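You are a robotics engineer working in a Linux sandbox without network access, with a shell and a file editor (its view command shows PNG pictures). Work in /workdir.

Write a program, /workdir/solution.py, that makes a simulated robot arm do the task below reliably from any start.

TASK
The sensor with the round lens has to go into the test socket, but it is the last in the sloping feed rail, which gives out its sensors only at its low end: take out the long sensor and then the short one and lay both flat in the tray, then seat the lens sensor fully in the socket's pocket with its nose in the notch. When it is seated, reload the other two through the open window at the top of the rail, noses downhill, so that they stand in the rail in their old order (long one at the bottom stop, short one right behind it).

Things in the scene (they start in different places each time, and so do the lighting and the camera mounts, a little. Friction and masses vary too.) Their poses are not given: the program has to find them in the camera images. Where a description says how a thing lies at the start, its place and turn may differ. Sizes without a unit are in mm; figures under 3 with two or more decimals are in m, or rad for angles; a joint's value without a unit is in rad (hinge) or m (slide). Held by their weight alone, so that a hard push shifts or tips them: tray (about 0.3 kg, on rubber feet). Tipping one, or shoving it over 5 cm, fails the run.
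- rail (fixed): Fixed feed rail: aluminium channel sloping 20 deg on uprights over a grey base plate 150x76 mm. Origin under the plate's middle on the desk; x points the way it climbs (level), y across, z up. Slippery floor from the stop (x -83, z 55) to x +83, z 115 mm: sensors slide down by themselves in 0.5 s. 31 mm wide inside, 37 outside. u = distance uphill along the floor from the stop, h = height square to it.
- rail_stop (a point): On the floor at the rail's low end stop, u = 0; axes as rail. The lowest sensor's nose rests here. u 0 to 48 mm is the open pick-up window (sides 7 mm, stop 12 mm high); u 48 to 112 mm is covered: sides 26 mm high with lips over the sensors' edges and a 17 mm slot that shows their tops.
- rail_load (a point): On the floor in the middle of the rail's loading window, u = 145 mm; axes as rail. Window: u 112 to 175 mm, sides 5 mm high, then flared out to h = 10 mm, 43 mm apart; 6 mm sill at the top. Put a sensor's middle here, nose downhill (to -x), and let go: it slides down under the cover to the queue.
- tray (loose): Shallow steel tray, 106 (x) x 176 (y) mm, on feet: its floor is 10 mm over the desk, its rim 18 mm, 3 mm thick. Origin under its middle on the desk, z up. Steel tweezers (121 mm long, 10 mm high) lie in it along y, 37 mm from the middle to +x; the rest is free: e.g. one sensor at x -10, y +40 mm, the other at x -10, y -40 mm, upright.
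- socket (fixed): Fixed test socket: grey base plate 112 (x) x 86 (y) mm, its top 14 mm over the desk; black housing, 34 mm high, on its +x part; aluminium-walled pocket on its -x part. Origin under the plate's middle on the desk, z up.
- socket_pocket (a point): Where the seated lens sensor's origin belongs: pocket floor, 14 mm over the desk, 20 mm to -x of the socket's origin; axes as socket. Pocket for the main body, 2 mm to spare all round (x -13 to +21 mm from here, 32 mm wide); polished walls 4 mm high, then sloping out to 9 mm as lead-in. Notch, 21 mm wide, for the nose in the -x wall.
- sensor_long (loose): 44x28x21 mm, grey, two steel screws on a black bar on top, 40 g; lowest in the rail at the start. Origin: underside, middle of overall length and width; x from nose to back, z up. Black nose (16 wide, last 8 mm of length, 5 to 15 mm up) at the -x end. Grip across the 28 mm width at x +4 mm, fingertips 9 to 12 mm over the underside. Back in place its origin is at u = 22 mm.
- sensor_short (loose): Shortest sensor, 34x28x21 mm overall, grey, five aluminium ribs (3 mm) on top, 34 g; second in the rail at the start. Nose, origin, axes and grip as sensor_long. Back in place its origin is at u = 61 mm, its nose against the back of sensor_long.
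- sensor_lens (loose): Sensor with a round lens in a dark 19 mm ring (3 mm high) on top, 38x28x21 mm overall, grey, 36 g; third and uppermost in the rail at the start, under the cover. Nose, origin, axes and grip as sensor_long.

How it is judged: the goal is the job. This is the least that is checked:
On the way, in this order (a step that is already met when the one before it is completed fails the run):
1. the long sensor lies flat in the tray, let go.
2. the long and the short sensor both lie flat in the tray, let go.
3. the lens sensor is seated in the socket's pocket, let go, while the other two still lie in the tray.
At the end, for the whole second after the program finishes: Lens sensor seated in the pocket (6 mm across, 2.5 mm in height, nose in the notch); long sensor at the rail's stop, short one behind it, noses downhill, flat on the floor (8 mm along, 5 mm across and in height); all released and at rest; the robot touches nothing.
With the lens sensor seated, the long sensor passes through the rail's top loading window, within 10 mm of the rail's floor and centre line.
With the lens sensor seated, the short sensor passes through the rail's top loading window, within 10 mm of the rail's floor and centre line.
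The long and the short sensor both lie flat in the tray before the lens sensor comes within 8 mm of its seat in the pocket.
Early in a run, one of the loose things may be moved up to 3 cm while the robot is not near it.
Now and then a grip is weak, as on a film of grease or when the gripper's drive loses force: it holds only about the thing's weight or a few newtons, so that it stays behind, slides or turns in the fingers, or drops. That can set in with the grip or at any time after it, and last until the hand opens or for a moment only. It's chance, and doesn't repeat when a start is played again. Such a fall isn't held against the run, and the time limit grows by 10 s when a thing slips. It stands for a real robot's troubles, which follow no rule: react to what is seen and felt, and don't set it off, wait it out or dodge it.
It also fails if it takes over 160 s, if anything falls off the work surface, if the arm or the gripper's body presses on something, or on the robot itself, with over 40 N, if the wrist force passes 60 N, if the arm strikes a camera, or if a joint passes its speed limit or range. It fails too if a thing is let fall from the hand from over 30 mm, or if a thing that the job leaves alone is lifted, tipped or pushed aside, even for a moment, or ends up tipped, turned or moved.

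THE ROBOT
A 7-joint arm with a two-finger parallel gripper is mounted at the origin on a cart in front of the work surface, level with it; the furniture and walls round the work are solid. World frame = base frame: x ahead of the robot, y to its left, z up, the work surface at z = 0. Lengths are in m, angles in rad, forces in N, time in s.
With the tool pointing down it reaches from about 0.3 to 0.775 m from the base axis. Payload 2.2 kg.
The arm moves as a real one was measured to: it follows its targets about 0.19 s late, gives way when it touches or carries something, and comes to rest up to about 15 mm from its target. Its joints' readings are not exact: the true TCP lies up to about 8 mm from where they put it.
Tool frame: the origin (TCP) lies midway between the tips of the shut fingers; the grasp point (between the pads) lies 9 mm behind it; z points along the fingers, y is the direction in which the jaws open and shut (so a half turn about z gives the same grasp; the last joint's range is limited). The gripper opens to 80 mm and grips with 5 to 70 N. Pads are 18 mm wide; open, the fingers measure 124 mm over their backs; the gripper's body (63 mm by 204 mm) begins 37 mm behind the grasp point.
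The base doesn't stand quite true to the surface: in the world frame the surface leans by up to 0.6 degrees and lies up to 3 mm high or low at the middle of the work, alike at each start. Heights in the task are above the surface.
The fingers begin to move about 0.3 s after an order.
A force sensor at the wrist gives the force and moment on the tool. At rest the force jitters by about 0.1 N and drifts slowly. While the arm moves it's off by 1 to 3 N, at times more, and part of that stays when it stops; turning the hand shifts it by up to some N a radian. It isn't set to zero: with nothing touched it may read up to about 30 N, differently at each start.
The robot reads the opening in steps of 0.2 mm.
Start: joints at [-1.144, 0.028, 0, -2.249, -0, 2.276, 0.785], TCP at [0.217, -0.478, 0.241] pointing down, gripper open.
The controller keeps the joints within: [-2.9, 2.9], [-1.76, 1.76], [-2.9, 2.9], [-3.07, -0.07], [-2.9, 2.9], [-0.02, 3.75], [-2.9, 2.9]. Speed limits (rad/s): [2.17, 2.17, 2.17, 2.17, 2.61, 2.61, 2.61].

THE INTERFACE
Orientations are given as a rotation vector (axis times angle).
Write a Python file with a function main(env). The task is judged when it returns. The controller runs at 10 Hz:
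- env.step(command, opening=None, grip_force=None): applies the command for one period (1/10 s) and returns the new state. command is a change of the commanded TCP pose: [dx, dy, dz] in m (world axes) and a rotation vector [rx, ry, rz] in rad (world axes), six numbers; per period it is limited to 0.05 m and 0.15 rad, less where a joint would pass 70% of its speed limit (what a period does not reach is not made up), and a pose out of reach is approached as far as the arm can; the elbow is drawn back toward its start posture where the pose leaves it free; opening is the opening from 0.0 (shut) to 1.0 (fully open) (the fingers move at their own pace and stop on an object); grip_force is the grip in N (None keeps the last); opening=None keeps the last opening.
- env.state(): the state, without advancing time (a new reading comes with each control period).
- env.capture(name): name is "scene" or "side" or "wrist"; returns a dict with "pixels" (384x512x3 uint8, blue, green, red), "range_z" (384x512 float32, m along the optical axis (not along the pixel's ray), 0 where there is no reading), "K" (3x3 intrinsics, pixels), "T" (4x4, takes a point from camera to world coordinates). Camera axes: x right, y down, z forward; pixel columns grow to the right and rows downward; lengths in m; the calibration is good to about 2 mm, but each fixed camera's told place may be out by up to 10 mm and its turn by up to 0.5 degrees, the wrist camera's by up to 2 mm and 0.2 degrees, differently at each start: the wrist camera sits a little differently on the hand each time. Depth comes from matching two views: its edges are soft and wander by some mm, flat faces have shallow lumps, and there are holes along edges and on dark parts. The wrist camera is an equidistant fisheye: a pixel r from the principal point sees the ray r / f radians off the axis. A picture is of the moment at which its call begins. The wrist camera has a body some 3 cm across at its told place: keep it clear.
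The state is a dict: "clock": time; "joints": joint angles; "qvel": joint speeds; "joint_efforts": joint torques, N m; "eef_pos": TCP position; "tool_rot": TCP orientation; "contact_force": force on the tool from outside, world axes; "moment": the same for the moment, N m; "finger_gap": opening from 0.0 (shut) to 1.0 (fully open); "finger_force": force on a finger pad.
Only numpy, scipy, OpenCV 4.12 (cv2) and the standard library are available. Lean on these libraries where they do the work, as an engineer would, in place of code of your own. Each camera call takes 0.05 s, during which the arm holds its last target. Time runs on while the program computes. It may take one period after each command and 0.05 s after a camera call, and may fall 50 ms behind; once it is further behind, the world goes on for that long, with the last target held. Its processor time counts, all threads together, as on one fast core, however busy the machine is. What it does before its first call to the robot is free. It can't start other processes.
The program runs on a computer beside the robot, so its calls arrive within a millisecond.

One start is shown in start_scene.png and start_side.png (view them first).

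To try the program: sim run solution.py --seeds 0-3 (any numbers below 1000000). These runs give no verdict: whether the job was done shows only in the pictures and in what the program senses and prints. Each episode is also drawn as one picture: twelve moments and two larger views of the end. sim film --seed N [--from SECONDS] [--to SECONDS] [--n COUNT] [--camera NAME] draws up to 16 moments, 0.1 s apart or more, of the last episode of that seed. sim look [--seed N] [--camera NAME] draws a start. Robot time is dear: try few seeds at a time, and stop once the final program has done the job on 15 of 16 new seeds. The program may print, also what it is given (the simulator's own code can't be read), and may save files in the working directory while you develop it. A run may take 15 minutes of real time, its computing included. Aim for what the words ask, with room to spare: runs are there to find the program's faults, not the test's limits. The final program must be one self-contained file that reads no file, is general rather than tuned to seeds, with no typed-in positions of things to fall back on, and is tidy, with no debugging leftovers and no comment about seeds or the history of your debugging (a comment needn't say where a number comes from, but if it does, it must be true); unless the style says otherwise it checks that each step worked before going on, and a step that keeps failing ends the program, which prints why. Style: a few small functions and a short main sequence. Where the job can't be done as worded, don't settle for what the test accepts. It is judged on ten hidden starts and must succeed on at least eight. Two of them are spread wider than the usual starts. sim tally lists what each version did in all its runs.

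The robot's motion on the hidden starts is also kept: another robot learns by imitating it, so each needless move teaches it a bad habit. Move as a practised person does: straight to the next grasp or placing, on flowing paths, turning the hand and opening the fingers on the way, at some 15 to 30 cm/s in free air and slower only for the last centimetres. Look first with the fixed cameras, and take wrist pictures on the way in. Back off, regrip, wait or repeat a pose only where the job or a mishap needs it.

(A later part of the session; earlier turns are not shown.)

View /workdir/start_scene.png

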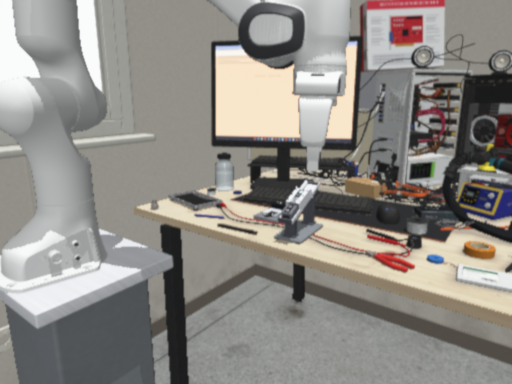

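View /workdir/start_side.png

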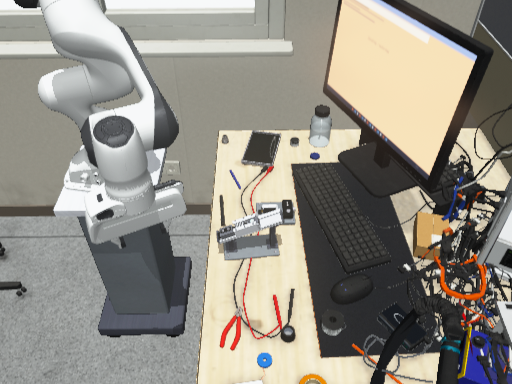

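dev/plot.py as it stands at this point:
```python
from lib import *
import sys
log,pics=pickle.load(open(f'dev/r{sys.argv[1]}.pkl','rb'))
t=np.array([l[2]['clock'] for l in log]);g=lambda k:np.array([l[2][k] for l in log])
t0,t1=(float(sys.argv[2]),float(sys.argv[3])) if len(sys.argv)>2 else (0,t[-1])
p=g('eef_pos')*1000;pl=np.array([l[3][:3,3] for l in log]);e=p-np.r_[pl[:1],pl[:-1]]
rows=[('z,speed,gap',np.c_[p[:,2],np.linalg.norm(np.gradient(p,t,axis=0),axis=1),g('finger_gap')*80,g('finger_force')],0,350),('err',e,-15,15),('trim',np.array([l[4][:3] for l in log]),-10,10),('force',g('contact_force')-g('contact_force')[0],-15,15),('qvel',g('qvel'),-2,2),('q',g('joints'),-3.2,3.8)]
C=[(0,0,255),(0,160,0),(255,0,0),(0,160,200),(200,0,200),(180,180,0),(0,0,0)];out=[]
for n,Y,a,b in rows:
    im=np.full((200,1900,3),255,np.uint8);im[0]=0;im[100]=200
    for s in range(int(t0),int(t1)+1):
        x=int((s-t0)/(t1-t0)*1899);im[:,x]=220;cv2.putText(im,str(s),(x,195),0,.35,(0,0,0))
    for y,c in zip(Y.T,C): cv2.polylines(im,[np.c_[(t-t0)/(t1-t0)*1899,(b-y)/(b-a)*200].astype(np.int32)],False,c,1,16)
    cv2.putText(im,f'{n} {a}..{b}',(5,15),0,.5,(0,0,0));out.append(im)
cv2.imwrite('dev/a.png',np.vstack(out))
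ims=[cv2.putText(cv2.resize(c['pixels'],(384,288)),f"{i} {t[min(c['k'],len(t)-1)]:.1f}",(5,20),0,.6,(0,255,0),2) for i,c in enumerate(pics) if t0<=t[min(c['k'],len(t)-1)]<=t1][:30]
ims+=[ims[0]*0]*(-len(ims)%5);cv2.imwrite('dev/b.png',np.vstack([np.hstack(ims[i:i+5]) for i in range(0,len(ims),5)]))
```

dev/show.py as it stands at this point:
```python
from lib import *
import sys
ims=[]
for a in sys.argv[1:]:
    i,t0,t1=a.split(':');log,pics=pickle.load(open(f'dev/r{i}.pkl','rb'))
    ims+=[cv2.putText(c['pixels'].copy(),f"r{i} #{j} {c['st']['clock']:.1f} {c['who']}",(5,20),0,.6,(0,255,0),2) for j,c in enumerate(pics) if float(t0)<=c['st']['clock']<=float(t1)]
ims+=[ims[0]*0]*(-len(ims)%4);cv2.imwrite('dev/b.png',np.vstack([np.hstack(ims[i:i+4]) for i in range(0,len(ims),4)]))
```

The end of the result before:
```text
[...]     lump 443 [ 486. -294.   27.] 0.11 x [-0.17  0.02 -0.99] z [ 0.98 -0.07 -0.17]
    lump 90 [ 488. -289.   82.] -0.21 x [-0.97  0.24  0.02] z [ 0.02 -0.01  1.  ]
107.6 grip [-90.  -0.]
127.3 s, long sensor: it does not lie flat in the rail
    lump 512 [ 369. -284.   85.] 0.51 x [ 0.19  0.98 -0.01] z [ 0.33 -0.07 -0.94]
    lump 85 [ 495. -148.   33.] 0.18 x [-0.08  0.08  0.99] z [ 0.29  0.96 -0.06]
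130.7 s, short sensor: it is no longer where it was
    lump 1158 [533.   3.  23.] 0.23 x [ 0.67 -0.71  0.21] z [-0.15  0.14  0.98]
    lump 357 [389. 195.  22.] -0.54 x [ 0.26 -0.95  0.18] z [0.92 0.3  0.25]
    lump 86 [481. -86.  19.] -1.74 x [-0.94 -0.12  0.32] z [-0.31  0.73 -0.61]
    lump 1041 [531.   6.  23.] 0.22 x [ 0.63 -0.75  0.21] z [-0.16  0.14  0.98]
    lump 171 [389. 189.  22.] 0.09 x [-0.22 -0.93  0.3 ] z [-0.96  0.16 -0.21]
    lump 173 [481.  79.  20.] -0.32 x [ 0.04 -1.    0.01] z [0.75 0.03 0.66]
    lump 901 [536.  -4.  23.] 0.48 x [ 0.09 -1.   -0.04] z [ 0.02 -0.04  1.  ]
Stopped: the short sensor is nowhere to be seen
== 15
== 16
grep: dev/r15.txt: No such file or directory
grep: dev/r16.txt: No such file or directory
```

```bash
cd /workdir; ls pics | tail -30 | tr '\n' ' '; python3 dev/plot.py 14 12 62; python3 dev/show.py 14:15:19 14:28:51 14:65:69 14:92:96 14:105:112 14:127:131; python3 -c "
import cv2,glob,numpy as np
cv2.imwrite('dev/c.png',np.vstack([cv2.imread(sorted(glob.glob(f'pics/film_*_{s}.png'))[-1])[675:] for s in (13,14)]))"
```

View /workdir/dev/a.png

View /workdir/dev/b.png

View /workdir/dev/c.png

```text
film_13_1.png film_14_1.png film_15_5.png film_16_2.png film_17_0.png film_18_2.png film_26_10.png film_26_3.png film_26_4.png film_26_5.png film_26_6.png film_26_7.png film_26_8.png film_26_9.png film_30_12.png film_30_13.png film_30_14.png film_30_15.png look_1.png look_2.png
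```

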